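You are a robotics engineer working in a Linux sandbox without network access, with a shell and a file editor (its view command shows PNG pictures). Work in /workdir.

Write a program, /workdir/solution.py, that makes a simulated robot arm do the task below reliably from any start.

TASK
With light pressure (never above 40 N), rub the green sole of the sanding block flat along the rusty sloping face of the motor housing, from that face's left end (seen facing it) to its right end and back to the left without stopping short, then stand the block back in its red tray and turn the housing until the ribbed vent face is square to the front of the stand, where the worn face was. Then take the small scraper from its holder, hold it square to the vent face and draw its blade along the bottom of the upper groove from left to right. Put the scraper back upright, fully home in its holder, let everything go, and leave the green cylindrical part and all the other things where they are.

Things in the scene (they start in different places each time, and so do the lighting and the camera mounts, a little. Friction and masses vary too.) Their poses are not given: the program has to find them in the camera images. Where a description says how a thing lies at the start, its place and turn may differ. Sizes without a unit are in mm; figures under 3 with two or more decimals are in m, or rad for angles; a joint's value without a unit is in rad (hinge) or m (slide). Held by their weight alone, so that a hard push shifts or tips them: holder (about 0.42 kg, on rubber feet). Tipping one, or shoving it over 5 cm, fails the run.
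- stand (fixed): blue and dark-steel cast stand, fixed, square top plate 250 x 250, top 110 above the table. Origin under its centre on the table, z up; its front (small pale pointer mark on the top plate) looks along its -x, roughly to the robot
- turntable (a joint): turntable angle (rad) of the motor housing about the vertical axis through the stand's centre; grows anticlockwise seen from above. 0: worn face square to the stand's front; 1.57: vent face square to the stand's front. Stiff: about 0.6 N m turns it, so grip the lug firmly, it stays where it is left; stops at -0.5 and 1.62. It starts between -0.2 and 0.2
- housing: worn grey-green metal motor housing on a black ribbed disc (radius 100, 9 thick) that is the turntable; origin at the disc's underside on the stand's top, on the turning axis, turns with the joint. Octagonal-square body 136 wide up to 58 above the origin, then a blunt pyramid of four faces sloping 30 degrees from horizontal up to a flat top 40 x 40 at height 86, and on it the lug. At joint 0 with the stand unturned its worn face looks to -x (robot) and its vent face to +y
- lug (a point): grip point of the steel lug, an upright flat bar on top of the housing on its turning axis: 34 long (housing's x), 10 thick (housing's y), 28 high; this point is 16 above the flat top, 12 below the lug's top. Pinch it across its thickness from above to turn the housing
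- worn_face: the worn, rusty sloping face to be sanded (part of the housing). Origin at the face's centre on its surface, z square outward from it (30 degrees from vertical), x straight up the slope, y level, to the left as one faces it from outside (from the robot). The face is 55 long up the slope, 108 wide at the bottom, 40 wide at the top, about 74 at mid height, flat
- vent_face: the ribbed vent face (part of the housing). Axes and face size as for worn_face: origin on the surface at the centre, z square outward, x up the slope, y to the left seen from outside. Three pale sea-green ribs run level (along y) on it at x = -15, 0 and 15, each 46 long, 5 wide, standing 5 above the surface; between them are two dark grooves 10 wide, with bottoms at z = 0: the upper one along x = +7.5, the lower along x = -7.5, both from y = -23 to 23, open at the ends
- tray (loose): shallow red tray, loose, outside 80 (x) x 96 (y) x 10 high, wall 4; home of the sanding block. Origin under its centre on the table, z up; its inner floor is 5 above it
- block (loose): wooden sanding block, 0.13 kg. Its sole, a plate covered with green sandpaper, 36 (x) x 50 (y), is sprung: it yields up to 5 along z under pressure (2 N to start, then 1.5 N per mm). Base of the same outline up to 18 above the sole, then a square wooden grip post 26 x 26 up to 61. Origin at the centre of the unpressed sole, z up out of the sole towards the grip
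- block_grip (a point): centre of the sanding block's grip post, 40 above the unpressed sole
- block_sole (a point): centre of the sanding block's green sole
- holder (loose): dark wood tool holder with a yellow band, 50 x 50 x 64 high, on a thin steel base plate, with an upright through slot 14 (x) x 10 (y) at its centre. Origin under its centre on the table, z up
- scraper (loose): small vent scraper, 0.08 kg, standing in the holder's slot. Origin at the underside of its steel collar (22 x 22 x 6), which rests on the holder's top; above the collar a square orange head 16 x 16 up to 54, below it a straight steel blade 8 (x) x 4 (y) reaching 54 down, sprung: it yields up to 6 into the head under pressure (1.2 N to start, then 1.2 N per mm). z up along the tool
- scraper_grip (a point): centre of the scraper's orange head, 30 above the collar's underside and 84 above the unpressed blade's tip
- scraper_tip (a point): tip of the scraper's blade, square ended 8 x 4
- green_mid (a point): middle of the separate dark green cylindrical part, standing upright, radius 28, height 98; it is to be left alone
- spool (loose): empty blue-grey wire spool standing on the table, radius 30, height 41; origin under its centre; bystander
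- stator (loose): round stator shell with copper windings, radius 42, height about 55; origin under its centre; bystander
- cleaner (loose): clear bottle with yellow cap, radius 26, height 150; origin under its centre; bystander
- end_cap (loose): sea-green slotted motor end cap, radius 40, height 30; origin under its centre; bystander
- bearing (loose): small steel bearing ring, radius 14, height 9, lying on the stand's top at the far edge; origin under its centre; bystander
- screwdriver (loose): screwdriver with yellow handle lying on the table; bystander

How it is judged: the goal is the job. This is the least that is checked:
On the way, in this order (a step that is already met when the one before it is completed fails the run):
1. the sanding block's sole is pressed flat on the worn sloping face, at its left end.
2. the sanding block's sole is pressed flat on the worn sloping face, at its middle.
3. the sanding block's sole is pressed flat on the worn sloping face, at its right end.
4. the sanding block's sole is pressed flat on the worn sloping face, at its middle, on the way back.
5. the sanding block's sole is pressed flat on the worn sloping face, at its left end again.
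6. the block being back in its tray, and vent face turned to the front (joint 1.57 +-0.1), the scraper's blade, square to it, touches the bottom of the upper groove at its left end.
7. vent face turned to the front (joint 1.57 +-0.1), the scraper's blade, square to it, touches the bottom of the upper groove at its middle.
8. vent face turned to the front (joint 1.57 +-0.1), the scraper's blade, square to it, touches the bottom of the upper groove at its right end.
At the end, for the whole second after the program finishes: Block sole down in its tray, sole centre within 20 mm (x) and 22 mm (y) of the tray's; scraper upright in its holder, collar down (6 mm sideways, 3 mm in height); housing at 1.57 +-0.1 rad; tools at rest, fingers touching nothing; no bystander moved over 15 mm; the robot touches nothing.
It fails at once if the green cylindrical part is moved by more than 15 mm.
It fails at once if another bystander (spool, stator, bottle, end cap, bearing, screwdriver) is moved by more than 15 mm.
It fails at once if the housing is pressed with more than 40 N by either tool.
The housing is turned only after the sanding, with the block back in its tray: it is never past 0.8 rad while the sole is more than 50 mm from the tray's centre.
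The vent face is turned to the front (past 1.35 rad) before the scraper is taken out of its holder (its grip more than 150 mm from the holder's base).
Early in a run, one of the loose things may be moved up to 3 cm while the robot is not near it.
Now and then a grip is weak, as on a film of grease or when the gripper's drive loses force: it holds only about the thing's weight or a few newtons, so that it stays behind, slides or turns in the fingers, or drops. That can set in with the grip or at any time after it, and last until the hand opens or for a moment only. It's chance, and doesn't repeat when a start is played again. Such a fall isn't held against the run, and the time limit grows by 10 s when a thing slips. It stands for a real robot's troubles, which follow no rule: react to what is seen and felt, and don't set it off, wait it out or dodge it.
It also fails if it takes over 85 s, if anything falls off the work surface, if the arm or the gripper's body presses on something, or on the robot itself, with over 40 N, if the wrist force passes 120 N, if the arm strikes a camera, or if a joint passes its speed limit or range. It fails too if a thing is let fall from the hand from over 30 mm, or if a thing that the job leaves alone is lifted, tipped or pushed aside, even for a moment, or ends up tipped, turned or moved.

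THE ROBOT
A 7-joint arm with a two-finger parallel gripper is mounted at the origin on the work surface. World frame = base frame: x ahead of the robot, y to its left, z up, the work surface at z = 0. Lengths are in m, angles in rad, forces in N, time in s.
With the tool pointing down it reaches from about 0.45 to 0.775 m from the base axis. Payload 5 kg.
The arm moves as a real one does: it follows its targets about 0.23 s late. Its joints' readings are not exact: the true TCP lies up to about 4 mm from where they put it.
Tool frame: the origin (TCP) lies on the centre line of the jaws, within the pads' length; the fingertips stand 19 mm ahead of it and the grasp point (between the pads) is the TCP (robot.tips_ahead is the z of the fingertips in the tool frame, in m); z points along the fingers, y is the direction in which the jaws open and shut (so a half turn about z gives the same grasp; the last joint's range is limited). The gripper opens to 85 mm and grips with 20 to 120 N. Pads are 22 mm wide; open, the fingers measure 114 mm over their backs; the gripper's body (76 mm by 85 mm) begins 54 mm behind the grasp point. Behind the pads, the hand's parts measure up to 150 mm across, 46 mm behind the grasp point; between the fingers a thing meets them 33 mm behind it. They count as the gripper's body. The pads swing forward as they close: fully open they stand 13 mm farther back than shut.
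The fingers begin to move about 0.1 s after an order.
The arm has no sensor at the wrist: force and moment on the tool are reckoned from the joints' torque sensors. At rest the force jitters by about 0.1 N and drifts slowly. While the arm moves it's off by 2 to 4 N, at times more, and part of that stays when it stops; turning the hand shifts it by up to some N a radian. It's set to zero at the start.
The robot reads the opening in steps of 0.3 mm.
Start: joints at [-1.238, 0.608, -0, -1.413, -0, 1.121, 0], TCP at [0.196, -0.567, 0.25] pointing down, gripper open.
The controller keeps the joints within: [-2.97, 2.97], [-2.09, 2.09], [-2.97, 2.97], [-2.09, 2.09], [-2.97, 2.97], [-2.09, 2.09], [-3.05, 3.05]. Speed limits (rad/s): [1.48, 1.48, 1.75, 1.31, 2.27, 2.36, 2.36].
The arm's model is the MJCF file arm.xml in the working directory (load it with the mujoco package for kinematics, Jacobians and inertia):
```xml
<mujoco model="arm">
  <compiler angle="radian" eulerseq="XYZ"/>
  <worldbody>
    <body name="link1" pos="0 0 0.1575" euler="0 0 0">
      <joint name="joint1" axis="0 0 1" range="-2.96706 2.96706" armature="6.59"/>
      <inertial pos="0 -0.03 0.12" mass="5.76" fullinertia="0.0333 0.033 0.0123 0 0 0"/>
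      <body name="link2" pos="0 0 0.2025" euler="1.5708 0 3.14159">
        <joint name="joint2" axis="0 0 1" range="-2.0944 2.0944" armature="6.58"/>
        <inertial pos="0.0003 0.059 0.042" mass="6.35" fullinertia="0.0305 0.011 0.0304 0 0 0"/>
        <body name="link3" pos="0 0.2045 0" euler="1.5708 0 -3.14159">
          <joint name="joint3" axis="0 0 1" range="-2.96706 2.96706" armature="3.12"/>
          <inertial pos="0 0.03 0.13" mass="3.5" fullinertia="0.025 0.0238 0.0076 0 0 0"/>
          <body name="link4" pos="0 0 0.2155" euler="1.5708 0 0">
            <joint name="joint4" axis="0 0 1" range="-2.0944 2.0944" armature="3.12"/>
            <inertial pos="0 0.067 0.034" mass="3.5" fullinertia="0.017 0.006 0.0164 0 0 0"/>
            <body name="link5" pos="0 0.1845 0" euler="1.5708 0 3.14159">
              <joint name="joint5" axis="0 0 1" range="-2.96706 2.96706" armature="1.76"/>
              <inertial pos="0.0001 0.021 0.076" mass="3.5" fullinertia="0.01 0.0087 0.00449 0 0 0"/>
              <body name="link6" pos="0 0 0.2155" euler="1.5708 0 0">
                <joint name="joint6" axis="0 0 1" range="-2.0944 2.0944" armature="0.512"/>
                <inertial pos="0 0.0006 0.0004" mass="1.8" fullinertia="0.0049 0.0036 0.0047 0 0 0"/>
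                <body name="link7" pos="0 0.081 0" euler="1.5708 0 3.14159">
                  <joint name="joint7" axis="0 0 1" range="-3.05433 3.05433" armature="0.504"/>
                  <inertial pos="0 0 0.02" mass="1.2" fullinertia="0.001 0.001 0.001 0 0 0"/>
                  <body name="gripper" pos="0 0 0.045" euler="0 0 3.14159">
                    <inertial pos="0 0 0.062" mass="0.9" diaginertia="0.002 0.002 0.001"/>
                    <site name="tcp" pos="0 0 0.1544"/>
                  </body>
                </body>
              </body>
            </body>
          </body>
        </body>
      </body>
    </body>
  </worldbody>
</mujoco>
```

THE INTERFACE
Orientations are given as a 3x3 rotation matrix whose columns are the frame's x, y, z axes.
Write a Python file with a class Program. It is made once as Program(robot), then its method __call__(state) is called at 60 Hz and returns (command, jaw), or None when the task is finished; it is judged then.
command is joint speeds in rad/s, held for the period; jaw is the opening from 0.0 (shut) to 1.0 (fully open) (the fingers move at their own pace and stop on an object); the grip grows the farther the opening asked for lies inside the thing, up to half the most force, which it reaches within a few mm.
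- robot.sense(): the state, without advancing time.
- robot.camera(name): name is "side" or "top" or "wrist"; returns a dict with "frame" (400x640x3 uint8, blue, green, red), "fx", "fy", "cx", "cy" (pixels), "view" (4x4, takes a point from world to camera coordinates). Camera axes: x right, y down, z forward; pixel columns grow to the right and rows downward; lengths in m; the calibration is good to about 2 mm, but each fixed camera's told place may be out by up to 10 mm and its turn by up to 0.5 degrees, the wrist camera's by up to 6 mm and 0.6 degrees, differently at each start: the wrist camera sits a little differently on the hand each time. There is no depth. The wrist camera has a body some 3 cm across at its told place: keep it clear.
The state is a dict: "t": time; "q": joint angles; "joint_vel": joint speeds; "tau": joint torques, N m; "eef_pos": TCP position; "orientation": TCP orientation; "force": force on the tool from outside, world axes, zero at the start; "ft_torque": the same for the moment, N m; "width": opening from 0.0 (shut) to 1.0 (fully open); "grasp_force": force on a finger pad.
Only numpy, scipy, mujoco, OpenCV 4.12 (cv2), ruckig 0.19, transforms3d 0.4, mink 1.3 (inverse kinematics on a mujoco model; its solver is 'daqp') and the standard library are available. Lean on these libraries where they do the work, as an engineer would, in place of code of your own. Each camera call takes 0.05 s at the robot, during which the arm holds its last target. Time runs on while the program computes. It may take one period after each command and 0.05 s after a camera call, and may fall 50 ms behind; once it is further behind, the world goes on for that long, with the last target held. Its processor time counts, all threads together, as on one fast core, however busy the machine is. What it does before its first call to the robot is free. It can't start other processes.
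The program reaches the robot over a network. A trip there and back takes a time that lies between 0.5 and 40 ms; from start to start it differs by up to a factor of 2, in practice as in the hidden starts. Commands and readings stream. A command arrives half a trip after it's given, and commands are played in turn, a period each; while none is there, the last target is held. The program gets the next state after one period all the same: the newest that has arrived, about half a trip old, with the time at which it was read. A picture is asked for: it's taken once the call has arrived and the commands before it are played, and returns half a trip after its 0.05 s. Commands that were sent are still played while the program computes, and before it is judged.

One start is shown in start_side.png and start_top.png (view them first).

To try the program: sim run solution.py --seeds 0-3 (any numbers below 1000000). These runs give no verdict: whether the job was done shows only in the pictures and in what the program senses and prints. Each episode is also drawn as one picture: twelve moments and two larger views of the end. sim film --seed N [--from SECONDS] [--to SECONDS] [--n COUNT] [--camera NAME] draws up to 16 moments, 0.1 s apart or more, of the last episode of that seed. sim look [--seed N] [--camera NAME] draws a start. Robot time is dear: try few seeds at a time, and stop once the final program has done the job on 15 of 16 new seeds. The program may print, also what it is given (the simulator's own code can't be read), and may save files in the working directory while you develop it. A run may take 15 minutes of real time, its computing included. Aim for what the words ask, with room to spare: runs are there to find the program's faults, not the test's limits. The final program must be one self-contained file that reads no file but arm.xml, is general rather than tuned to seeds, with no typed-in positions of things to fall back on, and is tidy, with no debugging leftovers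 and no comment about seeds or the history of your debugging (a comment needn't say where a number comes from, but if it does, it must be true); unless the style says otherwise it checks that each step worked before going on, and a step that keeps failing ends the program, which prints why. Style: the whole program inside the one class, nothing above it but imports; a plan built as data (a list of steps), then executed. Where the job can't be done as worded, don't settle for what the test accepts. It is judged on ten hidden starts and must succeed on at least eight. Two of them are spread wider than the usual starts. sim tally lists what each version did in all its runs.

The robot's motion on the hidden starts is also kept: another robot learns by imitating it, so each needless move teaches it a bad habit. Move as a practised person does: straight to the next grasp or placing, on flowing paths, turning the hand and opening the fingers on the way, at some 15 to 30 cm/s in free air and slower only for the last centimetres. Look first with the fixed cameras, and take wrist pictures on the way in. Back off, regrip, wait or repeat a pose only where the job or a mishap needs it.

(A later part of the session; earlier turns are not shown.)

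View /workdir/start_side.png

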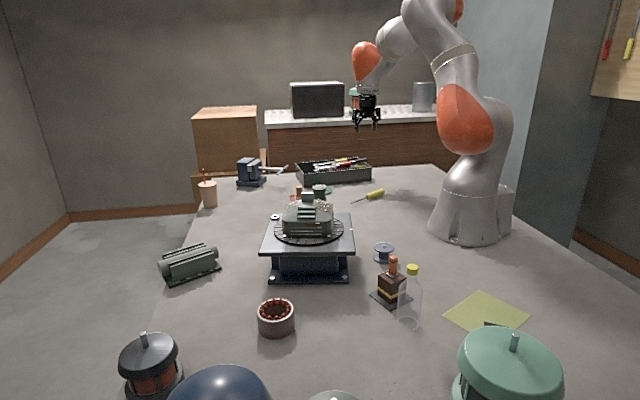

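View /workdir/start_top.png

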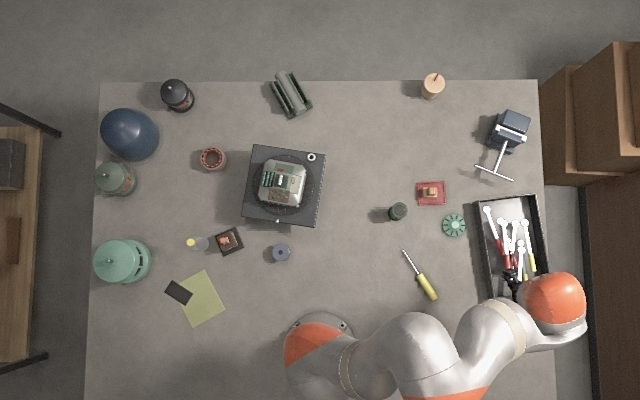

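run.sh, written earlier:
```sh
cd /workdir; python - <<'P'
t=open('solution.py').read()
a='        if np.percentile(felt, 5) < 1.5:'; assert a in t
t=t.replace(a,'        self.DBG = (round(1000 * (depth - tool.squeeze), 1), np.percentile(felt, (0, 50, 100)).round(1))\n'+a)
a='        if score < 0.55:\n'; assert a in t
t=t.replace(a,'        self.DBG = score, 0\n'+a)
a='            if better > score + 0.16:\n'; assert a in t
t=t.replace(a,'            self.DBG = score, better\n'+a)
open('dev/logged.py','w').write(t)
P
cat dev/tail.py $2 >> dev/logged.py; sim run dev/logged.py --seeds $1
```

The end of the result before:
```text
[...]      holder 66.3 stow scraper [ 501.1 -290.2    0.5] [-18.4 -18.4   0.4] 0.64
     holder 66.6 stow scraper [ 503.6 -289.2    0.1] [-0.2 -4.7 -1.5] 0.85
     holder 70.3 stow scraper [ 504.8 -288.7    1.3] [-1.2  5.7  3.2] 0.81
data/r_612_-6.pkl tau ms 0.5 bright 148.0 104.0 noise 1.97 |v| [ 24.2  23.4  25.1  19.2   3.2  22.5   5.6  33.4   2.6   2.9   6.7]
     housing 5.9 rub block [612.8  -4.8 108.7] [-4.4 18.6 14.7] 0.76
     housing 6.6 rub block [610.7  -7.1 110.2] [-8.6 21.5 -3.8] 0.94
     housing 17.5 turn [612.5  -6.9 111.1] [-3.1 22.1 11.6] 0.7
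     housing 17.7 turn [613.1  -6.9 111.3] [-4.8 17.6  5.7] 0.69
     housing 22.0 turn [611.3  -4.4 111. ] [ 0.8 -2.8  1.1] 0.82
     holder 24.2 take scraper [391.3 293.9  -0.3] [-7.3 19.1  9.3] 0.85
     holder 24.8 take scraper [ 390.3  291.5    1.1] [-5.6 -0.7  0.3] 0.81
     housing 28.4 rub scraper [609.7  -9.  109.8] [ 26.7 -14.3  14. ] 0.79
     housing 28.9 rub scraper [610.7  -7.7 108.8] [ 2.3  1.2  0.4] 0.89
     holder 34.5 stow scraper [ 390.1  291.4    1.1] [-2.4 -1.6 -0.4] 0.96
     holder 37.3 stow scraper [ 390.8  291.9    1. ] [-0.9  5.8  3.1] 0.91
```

```bash
cd /workdir && python - <<'E'
import sys; sys.path[:0]=['dev']
from ed import Ed
e=Ed()
e.between('''    def approach(self, look''','''    def after(self''','''    def approach(self, look, goal, name, close):
        """Look once widely when the thing comes into view, and once more from close by.

        A picture taken in passing is smeared, so the close look is put off until the hand heads for the thing.
        """
        def distance():
            return np.linalg.norm(goal()[:3, 3] - self.state["eef_pos"])

        def place():
            return self.apply(np.linalg.inv(self.hand()), self.at[name][:3, 3])

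        def in_view():
            u, v, depth = self.apply(self.mount[1], place())
            return abs(u) < 0.55 * depth and -0.35 * depth < v < 0.05 * depth

        def steady():
            shift, spin = np.split(self.arm.get_frame_jacobian("tcp", "site") @ self.state["joint_vel"], 2)
            ray = place() - np.linalg.inv(self.mount[1])[:3, 3]
            return np.linalg.norm(np.cross(ray, shift + np.cross(spin, place()))) < 0.05 * np.linalg.norm(ray)

        while distance() > close + 0.04 and not (distance() < 0.22 and in_view()):
            yield "later"
        found = yield from look(True)
        for limit in (close, 0.01):
            give_up = self.state["t"] + 3
            while not (distance() < limit and steady()) and self.state["t"] < give_up:
                yield "later"
            found = yield from look(not found)
            if found:
                break
        return found

''')
e.r('''        seen = self.watch(self.after(0.3, lambda: check_grip(self.picture())),
                          self.approach(view, spot(first, 0.022), "housing", 0.055))
        yield from self.travel(spot(first, 0.06))
        yield from self.move(spot(first, 0.022), 0.09)
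''','''        seen = self.watch(self.after(0.3, lambda: check_grip(self.picture())),
                          self.approach(view, spot(first, 0.015), "housing", 0.07))
        yield from self.travel(spot(first, 0.075))
        yield from self.move(spot(first, 0.015), 0.085)
''')
e.r('''                                        above(0.035), "housing", 0.05))
        yield from self.travel(above(0.06))
        yield from self.move(above(0.035), 0.1)
''','''                                        above(0.026), "housing", 0.06))
        yield from self.travel(above(0.08))
        yield from self.move(above(0.026), 0.085)
''')
e.r('''        yield from self.close(0.010, above(0.05))
''','''        rest = self.force()
        yield from self.close(0.010, above(0.05))
''')
e.r("rest, pried = self.force(), False","pried = False")
e.r("give = 6e-5 * (binding - np.clip(binding, -5, 5))","give = (binding - np.clip(binding, -5, 5)) * (1.2e-4, 1.2e-4, 5e-5)")
e.r("np.linalg.norm(binding) > 60","np.linalg.norm(binding) > 70")
e.r("0.025 if spread > 0.2 else 0.008","0.025 if spread > 0.2 else 0.012")
e.r("0.055 if wide else 0.008","0.055 if wide else 0.012")
e.r('''        if wide:
            self.at[name] = self.at[tool.home] @ self.frame((0, 0, tool.seat), (0, 0, turned))
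''','''        if wide or tool.entry:
            self.at[name] = self.at[tool.home] @ self.frame((0, 0, tool.seat), (0, 0, turned))
''')
e.r("reach, spread = (0.022, 0.6) if wide and not tool.entry else (0.006, 0.2)","reach, spread = (0.005, 0.2) if tool.entry else (0.022, 0.6) if wide else (0.012, 0.2)")
e.r("FIRM = 40 ","FIRM = 50 ")
e.r("TRIES = 4","TRIES = 5")
e.r('''            self.halt()
            self.held = None
            yield from self.descend([(self.pose(self.grasped_at), 0.03)], 6)
            yield from self.release(self.tools[name].thickness + 0.018)
''','''            self.halt()
            self.held, thickness = None, self.tools[name].thickness
            yield from range(24)        # the jolt of stopping would be taken for a touch
            if self.width() > thickness - 0.006:
                yield from self.descend([(self.pose(self.grasped_at), 0.03)], 6)
            yield from self.release(thickness + 0.018)
''')
e.save()
E
bash dev/run.sh 19; OMP_NUM_THREADS=1 python dev/t16.py data/r_626_87.pkl; OMP_NUM_THREADS=1 python dev/show.py 626_87 >/dev/null
```

View /workdir/pics/b.png

```text
seed 19: ran (40.19 s, 0.23 s of it while the program computed)
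  peaks (forces smoothed over 0.04 s; joint_speed as a share of its limit): {'wrist_N': 24.78, 'joint_speed': 0.69}
  printed:
       block trim,F -0.3 [4.6 5.6 6.9] hz 110.1
       scraper trim,F 0.2 [3.2 4.5 5.5] hz 109.8
    minq {'block': 0.56, 'holder': 0.52, 'housing': 0.6, 'scraper': 0.59, 'tray': 0.49} turn 1.563
    grips 0.67 0.75 0.69 0.67 0.75 0.76 0.84 0.68 0.71 0.72 0.72 pads 0.94
    tag 626_87 0.0:survey 0.0:take block 6.3:rub block 13.8:stow block 17.7:turn 23.8:take scraper 27.6:rub scraper 33.6:stow scraper 38.5:finish
seed 19 drawn, picture: /workdir/pics/film_50_19.png
1 run
data/r_626_87.pkl tau ms 16.9 bright 142.0 107.0 noise 2.24 |v| [ 32.1   3.5  28.1   4.3   3.7   4.1  24.8   3.8  26.1   4.9   6.9]
     housing 7.8 rub block [ 618.4   68.1  109.4] [ 14.7 -20.4  19.9] 0.6
     housing 8.3 rub block [ 617.    71.4  110.1] [ 3.1 -1.2  1. ] 0.88
     housing 19.0 turn [ 618.1   67.   110.2] [ 17.  -20.4   9.3] 0.6
     housing 19.6 turn [ 618.6   72.4  110.1] [ 3.3 -2.7 -0.9] 0.94
     housing 23.6 turn [ 616.9   75.4  111.2] [ 0.3 -3.4  1.4] 0.9
     holder 25.5 take scraper [ 504.3 -284.1    0.3] [-4.1 -0.3 -0. ] 0.79
     housing 29.4 rub scraper [ 619.9   75.6  111.2] [ 12.3  21.1   4.6] 0.7
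     housing 30.0 rub scraper [ 617.3   71.6  109.8] [ 0.4  3.7 -0.7] 0.93
     holder 35.0 stow scraper [ 500.2 -289.6    0.1] [-18.5 -18.4   0.5] 0.65
     holder 35.4 stow scraper [ 503.6 -289.3    0.1] [-0.2 -4.7 -1.5] 0.87
     holder 38.2 stow scraper [ 504.8 -288.5    1.4] [-1.3  5.8  3.3] 0.89
```

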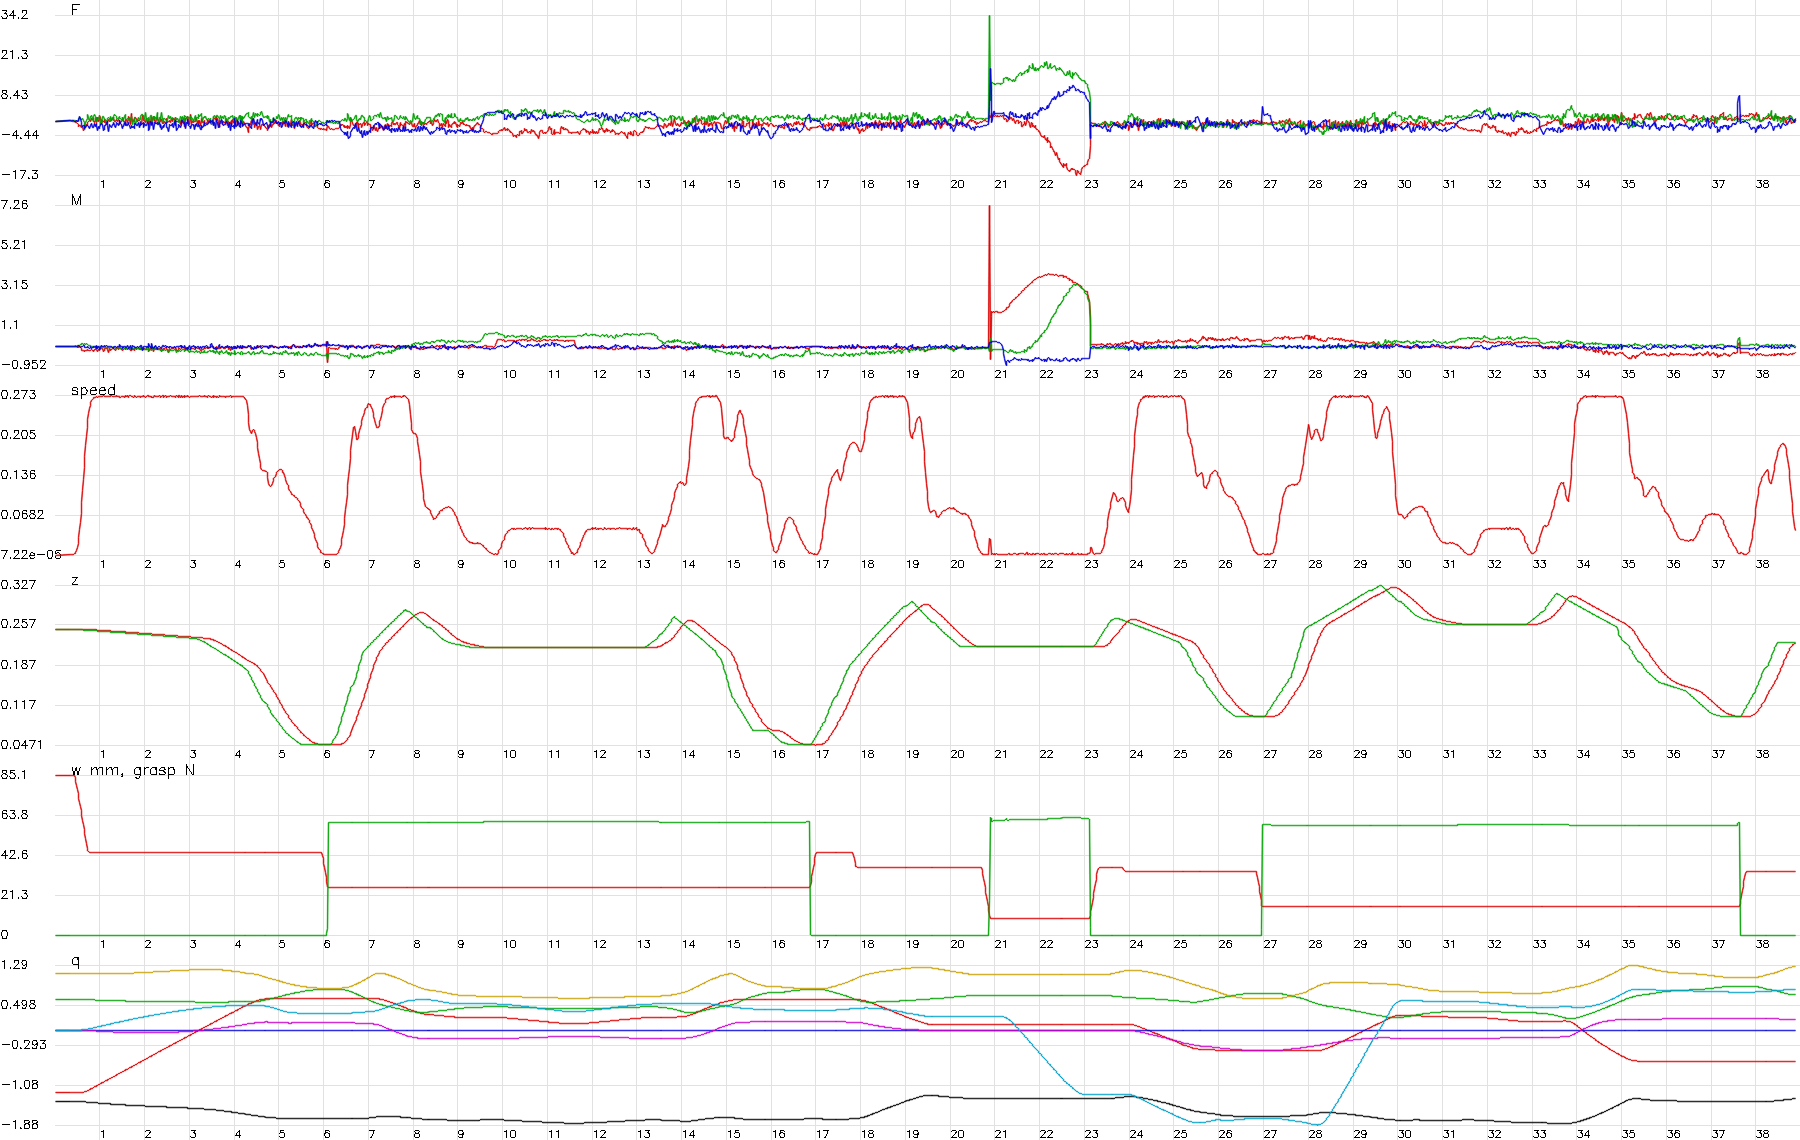

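```bash
cd /workdir && OMP_NUM_THREADS=1 python dev/show.py 626_87 3 18
```

View /workdir/pics/a.png

```text
  4.2 +0.12 take block    tray     q=0.49 [354.9 292.6   0.1] 0.023 
  4.2 +0.18 take block    block    q=0.58 [350.8 298.7  45.2] 0.192 
  4.7 +0.11 take block    tray     q=0.91 [353.9 289.5  -0.8] 0.078 
  4.7 +0.14 take block    block    q=0.77 [351.4 296.9  45.1] 0.189 
  6.6 +0.08 rub block     block    q=1.00 [351.4 296.9  65. ] 0.189 [0.67, 0.0, 0.0, 0.8, 2.9, 15.0]
  7.8 +0.08 rub block     block    q=1.00 [482.4 200.  257.7] -0.058 [0.75, 0.0, 0.0, 0.8, 2.9, 15.0]
  7.8 +0.20 rub block     housing  q=0.60 [618.4  68.1 109.4] -0.138 
  8.3 +0.09 rub block     block    q=1.00 [537.2 136.9 272.6] -0.187 [0.69, 0.0, 0.0, 0.8, 2.9, 15.0]
  8.3 +0.12 rub block     housing  q=0.88 [617.   71.4 110.1] -0.152 
 13.5 +0.08 rub block     block    q=1.00 [558.3 112.7 217.2] -0.153 [0.67, 0.0, 0.0, 0.8, 2.9, 15.0]
 14.8 +0.09 stow block    block    q=1.00 [419.3 245.  226.9] 0.006 [0.75, 0.0, 0.0, 0.8, 2.9, 15.0]
 14.8 +0.14 stow block    tray     q=0.65 [352.2 291.8   0.1] 0.079 
 15.8 +0.10 stow block    tray     q=0.68 [358.  290.1  -0.8] 0.077 
 17.4 +0.10 stow block    tray     q=0.77 [358.  290.2   1.7] 0.076 
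 17.4 +0.15 stow block    block    q=0.56 [356.1 289.3  44.2] 0.096
```

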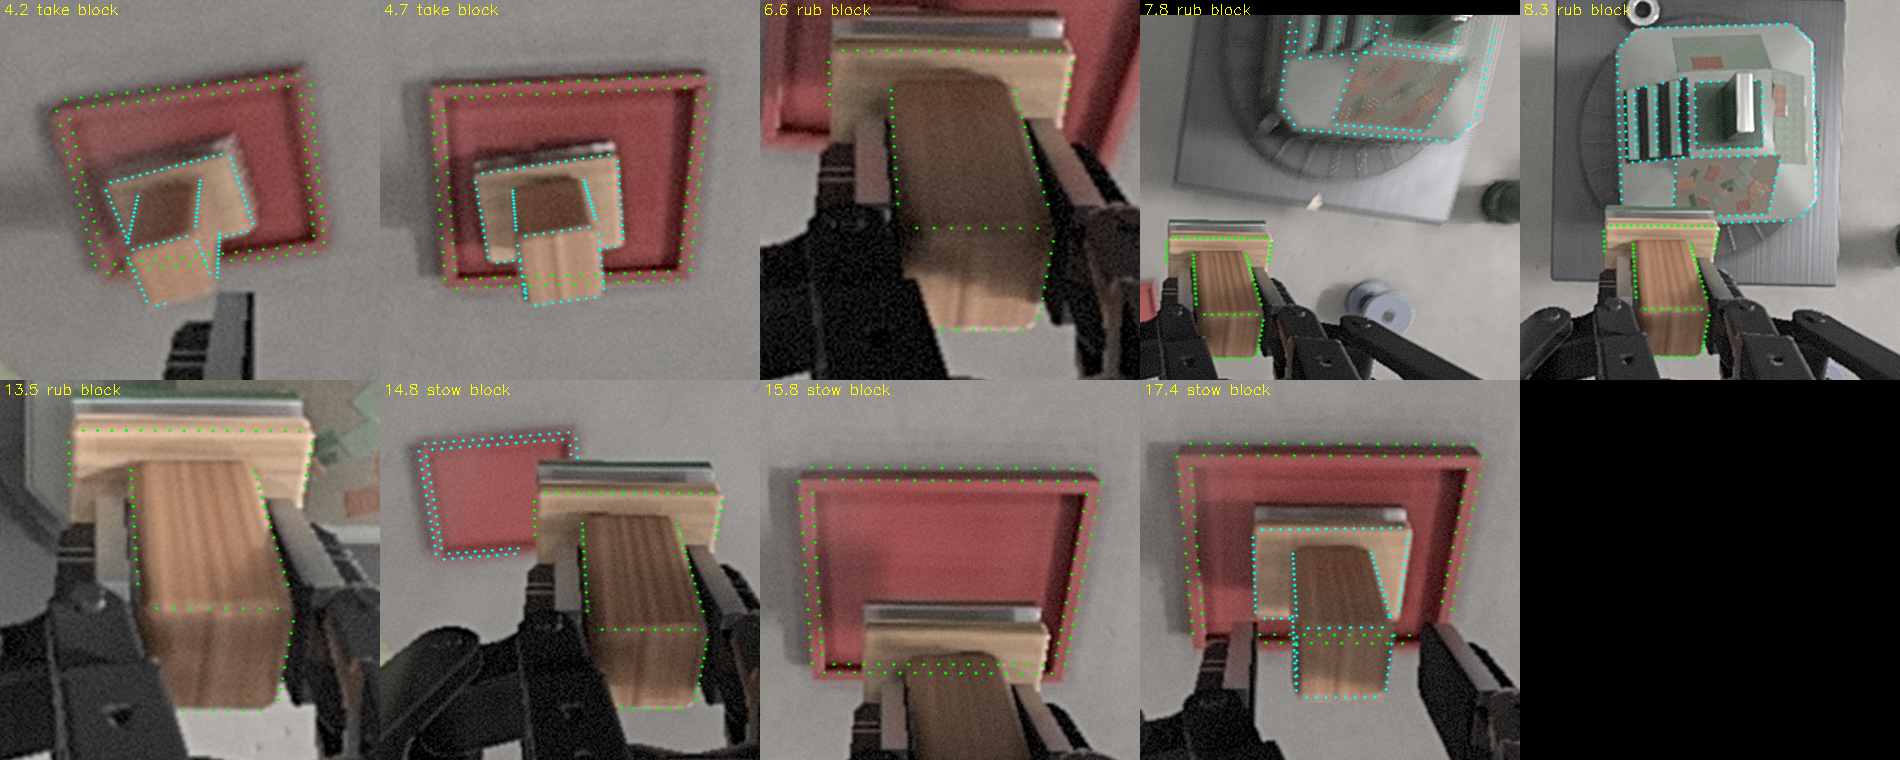

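```bash
cd /workdir && python - <<'E'
import sys; sys.path[:0]=['dev']
from ed import Ed
e=Ed()
e.r("def approach(self, look, goal, name, close):","def approach(self, look, goal, name, close, drift=0.06):")
e.r("A picture taken in passing is smeared, so the close look is put off until the hand heads for the thing.","A picture taken in passing is smeared, so the close look needs the thing to drift slowly across the view.")
e.r("< 0.05 * np.linalg.norm(ray)","< drift * np.linalg.norm(ray)")
e.r("above(hover), tool.home, 0.06))","above(hover), tool.home, 0.06, 0.06 if tool.entry else 0.2))")
e.r("yield from self.move(above(hover), 0.13)","yield from self.move(above(hover), 0.12)")
e.r('''            yield from range(24)        # the jolt of stopping would be taken for a touch
''','''            for _ in range(24):         # the jolt of stopping would be taken for a touch
                yield
''')
e.r('''        if ((yield from self.move(spot(y, 0.008), 0.05, pressed)) or (yield from self.move(spot(y, -depth), 0.02, pressed))
''','''        if ((yield from self.move(spot(y, 0.008), 0.05, pressed))
                or (yield from self.move(spot(y, -depth), 0.02, pressed))
''')
e.r('''                cost += 4 * pitch + 0.5 * np.abs(np.diff(yaws)) @ (1, 2) + self.awkwardness(there, name) + self.strain(at_work)
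                options.append((cost, grip, quarter))
''','''                cost += 4 * pitch + np.abs(np.diff(yaws)) @ (0.5, 1)
                options.append((cost + self.awkwardness(there, name) + self.strain(at_work), grip, quarter))
''')
e.r('''                    cost = self.awkwardness(there, name) + self.choose_placing(name, grip, quarter)[0] + pitch - 2 * there[2, 2]
                    options.append((cost, grip, quarter))
''','''                    cost = self.awkwardness(there, name) + self.choose_placing(name, grip, quarter)[0]
                    options.append((cost + pitch - 2 * there[2, 2], grip, quarter))
''')
e.r('''            options.append((self.awkwardness(there, name) + abs(self.steering(there)[5] - self.lead[5]) + crosswise, turn))
''','''            twist = abs(self.steering(there)[5] - self.lead[5])
            options.append((self.awkwardness(there, name) + twist + crosswise, turn))
''')
e.r('''        patches = cv2.morphologyEx(np.uint8(shape.colour(*cv2.split(self.tints(pic))[:2]) > 0.7), cv2.MORPH_OPEN, np.ones((5, 5)))
        _, _, stats, centres = cv2.connectedComponentsWithStats(patches)
''','''        patches = np.uint8(shape.colour(*cv2.split(self.tints(pic))[:2]) > 0.7)
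        _, _, stats, centres = cv2.connectedComponentsWithStats(cv2.morphologyEx(patches, cv2.MORPH_OPEN, np.ones((5, 5))))
''')
e.r('''        pose, quality = yield from self.fit(self.picture(), name + " lying", [self.at[name]], 0.01, (0.003,) * 3 + (0.03,) * 3)
''','''        doubt = (0.003,) * 3 + (0.03,) * 3
        pose, quality = yield from self.fit(self.picture(), name + " lying", [self.at[name]], 0.01, doubt)
''')
e.r('''                pixels = self.project(pic, self.apply(hand, self.apply(self.gripped(0, 0, pitch), points) + shifts[:, None]))
''','''                in_hand = self.apply(self.gripped(0, 0, pitch), points) + shifts[:, None]
                pixels = self.project(pic, self.apply(hand, in_hand))
''')
e.r('''            lines = [((a, -14, -29.8), (a, 14, -29.8), warming, 0.16), ((-10.7, 0, 20), (-10.7, 8, 20), warming, -0.2),
                     ((a, -20, -40), (a, 20, -40), level, 0.1), ((12, -7, -22), (12, 7, -22), level, 0.1), ((a, -20, -47), (a, 20, -47), level, -0.05),
                     ((a - 2, -b, -24), (a - 12, -b, -24), upright, 0.05), ((a - 2, b, -24), (a - 12, b, -24), upright, 0.15),
                     ((a, 0, -26), (12, 0, -22), colour, 0.15), ((12, 3, 20), (-7, 3, 21), colour, 0.1),
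                     ((a, 0, -35), (a, 0, -40), colour, -0.08)]
''','''            lines = [((a, -14, -29.8), (a, 14, -29.8), warming, 0.16), ((-10.7, 0, 20), (-10.7, 8, 20), warming, -0.2),
                     ((a, -20, -40), (a, 20, -40), level, 0.1), ((a, -20, -47), (a, 20, -47), level, -0.05),
                     ((12, -7, -22), (12, 7, -22), level, 0.1), ((a, 0, -35), (a, 0, -40), colour, -0.08),
                     ((a, 0, -26), (12, 0, -22), colour, 0.15), ((12, 3, 20), (-7, 3, 21), colour, 0.1),
                     ((a - 2, -b, -24), (a - 12, -b, -24), upright, 0.05),
                     ((a - 2, b, -24), (a - 12, b, -24), upright, 0.15)]
''')
e.r('''        maps = [cv2.GaussianBlur(np.maximum(cv2.addWeighted(cos2, np.cos(a), sin2, np.sin(a), 0) * gain, 0) ** 2, (0, 0), 1.0)
                for a in np.arange(8) * np.pi / 4]
''','''        aligned = [cv2.addWeighted(cos2, np.cos(a), sin2, np.sin(a), 0) * gain for a in np.arange(8) * np.pi / 4]
        maps = [cv2.GaussianBlur(np.maximum(edges, 0) ** 2, (0, 0), 1.0) for edges in aligned]
''')
e.r('''                seen &= np.where(near > far, cut, 0).max(axis=1, initial=0) >= np.where(near > far, 1, cut).min(axis=1, initial=1)
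''','''                enters = np.where(near > far, cut, 0).max(axis=1, initial=0)
                leaves = np.where(near > far, 1, cut).min(axis=1, initial=1)
                seen &= enters >= leaves
''')
e.r('''            return np.vstack([rect(a * half_x, b * half_y, z) for a, b in ((1, 0.2), (1, 0.6), (0.2, 1), (0.6, 1)) for z in heights])
''','''            return np.vstack([rect(a * half_x, b * half_y, z)
                              for a, b in ((1, 0.2), (1, 0.6), (0.2, 1), (0.6, 1)) for z in heights])
''')
e.r('''        pad_edges = [((10.2, 42, 3.2), (10.2, 49.5, 3.2)), ((-8, 42.5, 3.2), (9, 42.5, 3.2)), ((11.8, 49.1, 3.2), (11.8, 49.1, -9))]
''','''        pad_edges = [((10.2, 42, 3.2), (10.2, 49.5, 3.2)), ((-8, 42.5, 3.2), (9, 42.5, 3.2)),
                     ((11.8, 49.1, 3.2), (11.8, 49.1, -9))]
''')
e.r('''        radius, angle = (np.interp(share, (0, 1), [f(p[1], p[0]) for p in (start, end)]) for f in (np.hypot, np.arctan2))
''','''        radius = np.interp(share, (0, 1), [np.hypot(p[1], p[0]) for p in (start, end)])
        angle = np.interp(share, (0, 1), [np.arctan2(p[1], p[0]) for p in (start, end)])
''')
e.r('''        outlines = {"stand": (self.STAND_TOP, 0.6, 0.03, 0.7), "tray": (0, 0.8, 0.015, 0.35), "holder": (0, 0.75, 0.015, 0.65)}
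''','''        outlines = {"stand": (self.STAND_TOP, 0.6, 0.03, 0.7), "tray": (0, 0.8, 0.015, 0.35),
                    "holder": (0, 0.75, 0.015, 0.65)}
''')
e.r('''            candidates = self.spots(pic, name, [(xy, 0.14 if other == "stand" else 0.05) for other, xy in places.items()])
''','''            taken = [(xy, 0.14 if other == "stand" else 0.05) for other, xy in places.items()]
            candidates = self.spots(pic, name, taken)
''')
e.r('''        # rests: ways to lie''','''        # preload, spring, squeeze: of the sprung working end, and how far it is pressed in (N, N/m, m).
        # rests: ways to lie''')
e.save()
E
awk 'length>125{print FILENAME": "FNR": "length}' solution.py; python -m pyflakes solution.py 2>&1 | head; grep -n '#' solution.py | cut -c1-170; sed -n 140,420p solution.py
```

```text
22:    CRUISE, SPIN = 0.27, 1.4            # m/s and rad/s in free air
24:    FIRM = 50                           # N on a pad; a sound grip gives about 60
28:    BYSTANDERS = {"green": (0.028, 0.098), "bottle": (0.026, 0.150), "stator": (0.042, 0.055)}  # radius, height
29:    # How things look from above: height, rings of colour (inner and outer radius, redness, yellowness),
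30:    # the ring that is darker than the table, if any, and the ring of bare table around.
54:        # The lead pose is smoothed over 0.4 s, and sent a little ahead to make up for half of the arm's lag.
61:        # length: grip point to working end. seat: height of the grip point when at home, entry: depth of the home.
62:        # quarters: quarter turns of the tool in the hand, with their cost; the scraper is held so that its
63:        # blade's long side runs along the groove. track, ends: x and y of the stroke on the face.
64:        # preload, spring, squeeze: of the sprung working end, and how far it is pressed in (N, N/m, m).
65:        # rests: ways to lie on its side, as quarter turns, tilt, and height of the grip point.
83:        self.at = {}                    # world poses of the things found
84:        self.posts = []                 # tall bystanders: (xy, radius, height)
85:        self.held = None                # name of the tool in the hand
86:        self.grip = self.quarter = None  # that tool's pose in the hand: self.grip @ self.quarter
87:        self.slipped = False            # that pose is no longer the one it was grasped in
88:        self.alarm = None               # trouble noticed by a looking job
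89:        self.grasped_at = None          # steering with which that tool was grasped
90:        self.last_had = None            # where the hand last had a tool
91:        self.mount = None               # the hand in the wrist camera's frame: (told, true)
96:    # ------------------------------------------------------------------ execution
143:    # ------------------------------------------------------------------ steps
149:        # height of the outline, spread of its yaw, reach of the search, and quality of a convincing match
320:            for _ in range(24):         # the jolt of stopping would be taken for a touch
413:    # ------------------------------------------------------------------ choosing grasps
491:    # ------------------------------------------------------------------ motion
620:    # ------------------------------------------------------------------ looking
850:    # ------------------------------------------------------------------ image processing
1043:    # ------------------------------------------------------------------ shapes (sizes in mm)
1103:            # outermost points of the fingers, and of the knuckles, body, wrist and camera
1107:        # In the wrist camera the housing's outlines measure 1 % under their size, judged by touching the faces.
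1139:    # ------------------------------------------------------------------ poses
        actions = {"take": ("restore", "take"), "rub": ("restore", "take", "rub"), "stow": ("restore",)}
        return [(name, *tool) for name in actions.get(action, (action,))]

    # ------------------------------------------------------------------ steps

    def survey(self):
        """Find everything roughly from above, and calibrate the wrist camera against the fingertips."""
        yield from self.calibrate()
        pic, places = self.picture("top"), {}
        # height of the outline, spread of its yaw, reach of the search, and quality of a convincing match
        outlines = {"stand": (self.STAND_TOP, 0.6, 0.03, 0.7), "tray": (0, 0.8, 0.015, 0.35),
                    "holder": (0, 0.75, 0.015, 0.65)}
        for name in self.LOOKS:
            taken = [(xy, 0.14 if other == "stand" else 0.05) for other, xy in places.items()]
            candidates = self.spots(pic, name, taken)
            if name in outlines:
                self.at[name] = self.confirm(pic, name, candidates, *outlines[name])
                candidates = [self.at[name][:2, 3]]
            if candidates:
                places[name] = candidates[0]
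        self.at["housing"] = self.at["stand"]
        for name, tool in self.tools.items():
            self.at[name] = self.at[tool.home] @ self.frame((0, 0, tool.seat))
        self.posts = [(places[name], *size) for name, size in self.BYSTANDERS.items() if name in places]

    def take(self, name):
        """Grasp a tool at its home and lift it clear."""
        tool = self.tools[name]
        self.last_had = self.at[name][:3, 3]
        yield from self.grasp(name, *self.choose_grasp(name), 0.018, lambda wide: self.see_at_home(name, wide))
        yield from self.move(self.raised(self.pose(self.lead), tool.entry + 0.015), 0.12)

    def grasp(self, name, grip, quarter, play, look):
        """Come down on a tool with some play between the fingers, looking at it on the way, and shut them."""
        def above(height):
            return lambda: self.raised(self.at[name] @ np.linalg.inv(grip @ quarter), height)

        thickness = self.tools[name].thickness
        self.open_to(thickness + play)
        seen = self.watch(self.approach(look, above(0.05), name, 0.075))
        yield from self.travel(above(0.13))
        yield from self.move(above(0.05), 0.16)
        yield from self.require(seen, f"the {name} is not to be seen")
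        if (yield from self.descend([(above(0.015), 0.1), (above(0), 0.06)], 12)):
            yield from self.move(above(0.05), 0.1)
            raise self.Mishap("the fingers met something on the way down")
        yield from self.close(thickness, above(0.05))
        self.held, self.quarter, self.slipped, self.grasped_at = name, quarter, False, self.lead
        grip = np.linalg.inv(self.hand()) @ self.at[name] @ quarter.T
        self.grip = self.gripped(grip[0, 3], grip[2, 3], self.pitch(grip))

    def rub(self, name):
        """Press the tool's working end on its face and draw it from end to end."""
        tool, first, last = self.tools[name], self.tools[name].ends[0], self.tools[name].ends[-1]

        def spot(y, height):
            return lambda: (self.at["housing"] @ tool.face @ self.frame((tool.track, y, height + tool.length))
                            @ np.linalg.inv(self.grip))

        def check_grip(pic):
            if not (yield from self.see_grip(pic)) or self.slipped:
                self.alarm = f"the {name} has slipped in the fingers"
            return True

        def view(wide):
            pic = self.picture()
            yield from check_grip(pic)
            return (yield from self.see_housing(pic, 0.3 if wide else 0.04))

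        seen = self.watch(self.after(0.3, lambda: check_grip(self.picture())),
                          self.approach(view, spot(first, 0.015), "housing", 0.07))
        yield from self.travel(spot(first, 0.075))
        yield from self.move(spot(first, 0.015), 0.085)
        yield from self.require(seen, "the housing is not to be seen")
        try:
            yield from self.stroke(tool, spot)
        except self.Mishap:
            self.halt()
            self.slipped = True
            yield from self.move(self.shifted(self.pose(self.lead), 0.04 * self.normal(tool)), 0.08)
            raise
        seen = self.watch(self.after(0.3, lambda: check_grip(self.picture())))
        yield from self.move(spot(last, 0.015)(), 0.07)
        yield from self.move(spot(last, 0.06)(), 0.13)
        yield from self.require(seen, f"the {name} is not to be seen")

    def stroke(self, tool, spot):
        """Touch down at the first end, then sweep, trimming the depth by the force felt."""
        normal, wanted = self.normal(tool), tool.preload + tool.spring * tool.squeeze
        y, depth, free, felt = tool.ends[0], tool.squeeze, deque([self.force()], maxlen=18), []
        surface = spot(y, 0)()[:3, 3]

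        def height():
            return (self.state["eef_pos"] - surface) @ normal

        def push(periods=9):
            return self.force(periods) - np.mean(free, axis=0)

        def pressed():
            if height() > 0.005:
                free.append(self.state["force"])
            return push(4) @ normal > (wanted + 2 if height() < 0.005 else 10)

        def trim():
            nonlocal depth
            felt.append(push() @ normal)
            error = wanted - felt[-1]
            depth += self.DT * 1.6 / tool.spring * np.clip(error - np.clip(error, -0.7, 0.7), -6, 3)
            if not -0.0035 < depth - tool.squeeze < 0.0055:
                raise self.Mishap("the face is not felt where it was seen")
            if np.linalg.norm(push(4)) > 18:
                raise self.Mishap("the tool meets too much resistance")

        if ((yield from self.move(spot(y, 0.008), 0.05, pressed))
                or (yield from self.move(spot(y, -depth), 0.02, pressed))
                or (yield from self.settle(0.0005, pressed))):
            depth = -height() - 1 / tool.spring
        trim()
        while not wanted - 1.8 < felt[-1] < wanted + 2.5:
            yield from self.move(spot(y, -depth), 0.02)
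            trim()
        felt.clear()
        for y in tool.ends[1:]:
            while abs((self.state["eef_pos"] - spot(y, -depth)()[:3, 3]) @ self.pose(self.lead)[:3, 1]) > 0.0015:
                self.advance(self.steering(spot(y, -depth)()), 0.045)
                yield
                self.check_held()
                trim()
        if np.percentile(felt, 5) < 1.5:
            raise self.Mishap("the pressure was lost on the way")

    def stow(self, name):
        """Stand the tool in its home and let go. After a slip, its seat is felt for."""
        tool = self.tools[name]
        turn = self.choose_placing(name, self.grip, self.quarter)[1]

        def above(height, aside=0.0):
            def goal():
                pose = self.at[tool.home] @ self.frame((0, 0, tool.seat + height)) @ turn @ self.quarter.T
                return pose @ self.frame((aside, 0, 0)) @ np.linalg.inv(self.grip)
            return goal

        def view(wide):
            pic = self.picture()
            if wide or tool.entry:
                self.slipped |= not (yield from self.see_grip(pic))
            return (yield from self.see_home(pic, tool.home, wide))

        hover = tool.entry + 0.025
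        seen = self.watch(self.approach(view, above(hover), tool.home, 0.06, 0.06 if tool.entry else 0.2))
        yield from self.travel(above(hover + 0.06))
        yield from self.move(above(hover), 0.12)
        yield from self.require(seen, f"the {tool.home} is not to be seen")
        margin, beyond, creep = (0.014, 0.014, 0.011) if self.slipped else (0.005, 0.0, 0.025)
        for aside in (0, 0.004, -0.004, 0.008, -0.008) if tool.entry else (0,):
            legs = [(above(tool.entry + margin, aside), 0.07)]
            if tool.entry:
                legs += [(above(tool.entry - margin - 0.004, aside), 0.025), (above(margin, aside), 0.07)]
            yield from self.descend(legs + [(above(-beyond, aside), creep)], 5)
            if self.state["eef_pos"][2] - above(0)()[2, 3] < margin + 0.002:
                break
            yield from self.move(above(tool.entry + margin, aside), 0.08)
            yield from self.settle(0.003)
        else:
            self.slipped = True
            raise self.Mishap(f"the {name} does not go into the {tool.home}")
        self.held = None
        self.at[name] = self.at[tool.home] @ self.frame((0, 0, tool.seat)) @ turn
        yield from self.release(tool.thickness + 0.018)
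        start = self.pose(self.lead)
        seen = self.watch(self.after(0.5, lambda: self.see_at_home(name, self.slipped)))
        yield from self.move(self.raised(start, 0.04), 0.14)
        yield from self.move(self.raised(start, 0.13), 0.2)
        yield from self.require(seen, f"the {name} is not seen standing in the {tool.home}")

    def restore(self, name):
        """Get a tool back into its home: one barely lifted is set down again, a fallen one is picked up first."""
        if self.held and np.linalg.norm(self.steering(self.hand()) - self.grasped_at) < 0.04:
            self.halt()
            self.held, thickness = None, self.tools[name].thickness
            for _ in range(24):         # the jolt of stopping would be taken for a touch
                yield
            if self.width() > thickness - 0.006:
                yield from self.descend([(self.pose(self.grasped_at), 0.03)], 6)
            yield from self.release(thickness + 0.018)
        if not self.held:
            if (yield from self.find(name)):
                return
            yield from self.grasp(name, *self.choose_rescue(name), 0.03, lambda wide: self.see_fallen(name))
            self.slipped = True
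            yield from self.move(self.raised(self.pose(self.lead), 0.08), 0.12)
        yield from self.stow(name)

    def find(self, name):
        """Look for a tool that is not in the hand. True if it stands in its home."""
        tool = self.tools[name]
        home = self.at[tool.home][:3, 3]
        self.open_to(tool.thickness + 0.018)
        if np.linalg.norm((self.lead[:3] - home)[:2]) < 0.06:
            yield from self.move(self.raised(self.pose(self.lead), max(tool.seat + 0.13 - self.lead[2], 0)), 0.2)
            yield from self.settle(0.003)
            if self.complete(self.see_at_home(name, True)):
                return True
        radius, angle = np.hypot(*self.last_had[:2]), np.arctan2(*self.last_had[1::-1])
        outwards = 0.3 * np.sign(angle - np.arctan2(*self.at["stand"][1::-1, 3]))
        for out, aside, lean in ((-0.03, 0, 0), (0, outwards, 0.15), (0, -outwards, 0.35), (0.08, 0, -0.2)):
            reach = np.clip(radius + out, 0.45, 0.72)
            lookout = self.spun(angle + aside) @ self.frame((reach, 0, 0.34), (0, np.pi + lean, 0)) @ self.spun(np.pi)
            yield from self.travel(lambda: lookout)
            yield from self.settle(0.003)
            if self.complete(self.see_at_home(name, True)):
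                return True
            if self.complete(self.see_anywhere(name)):
                return False
        raise self.Mishap(f"the {name} is nowhere to be seen")

    def turn(self):
        """Pinch the lug and turn the vent face to the stand's front."""
        def above(height):
            return lambda: self.at["housing"] @ self.frame((0, 0, 0.109 + height), (np.pi, 0, 0))

        def left_to_turn():
            return self.wrapped(self.yaw(self.at["stand"]) + np.pi / 2 - self.yaw(self.at["housing"]))

        self.open_to(0.036)
        seen = self.watch(self.approach(lambda wide: self.see_housing(self.picture(), 0.3 if wide else 0.04),
                                        above(0.026), "housing", 0.06))
        yield from self.travel(above(0.08))
        yield from self.move(above(0.026), 0.085)
        yield from self.require(seen, "the housing is not to be seen")
        if (yield from self.descend([(above(0), 0.07)], 12)):
            yield from self.move(above(0.05), 0.1)
            raise self.Mishap("the fingers met something on the way down")
        rest = self.force()
        yield from self.close(0.010, above(0.05))

        lug, start = self.at["housing"], self.lead[5]
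        goal = start + left_to_turn()

        def follow():
            self.at["housing"] = lug @ self.spun(self.wrapped(self.yaw(self.hand()) - start))

        def measure_lag():
            nonlocal goal
            while goal - self.lead[5] > 0.05:
                yield "later"
            follow()
            pic = self.picture()
            if (yield from self.see_housing(pic, 0.2)):
                goal += np.clip(self.wrapped(self.yaw(pic["hand"]) + left_to_turn() - goal), -0.1, 0.2)
            return True

        self.watch(measure_lag())
        pried = False
        while (self.sight or abs(self.wrapped(goal - self.yaw(self.hand()))) > 0.006) and not pried:
            binding = self.force() - rest
            give = (binding - np.clip(binding, -5, 5)) * (1.2e-4, 1.2e-4, 5e-5)
            self.lead = self.lead + self.DT * np.r_[give, 0, 0, np.clip((goal - self.lead[5]) / self.DT, -1, 1)]
            pried = self.width() > 0.018 or np.linalg.norm(binding) > 70
            yield
        self.sight = None
        self.halt()
        follow()
        yield from self.release(0.036)
        seen = self.watch(self.after(0.35, lambda: self.see_housing(self.picture(), 0.6 if pried else 0.15)))
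        yield from self.move(self.raised(self.pose(self.lead), 0.05), 0.12)
        yield from self.require(seen, "the housing is not to be seen")
        if abs(left_to_turn()) > 0.05:
            raise self.Mishap(f"the housing is {left_to_turn():.2f} rad short of square")

    def finish(self):
        yield from self.settle(0.002)

    # ------------------------------------------------------------------ choosing grasps

    def choose_grasp(self, name):
        """The cheapest grasp that can be reached both at the tool and at its face.

        The hand is pitched against the tool, so that it stands more upright on the sloping face.
        """
        tool = self.tools[name]
```

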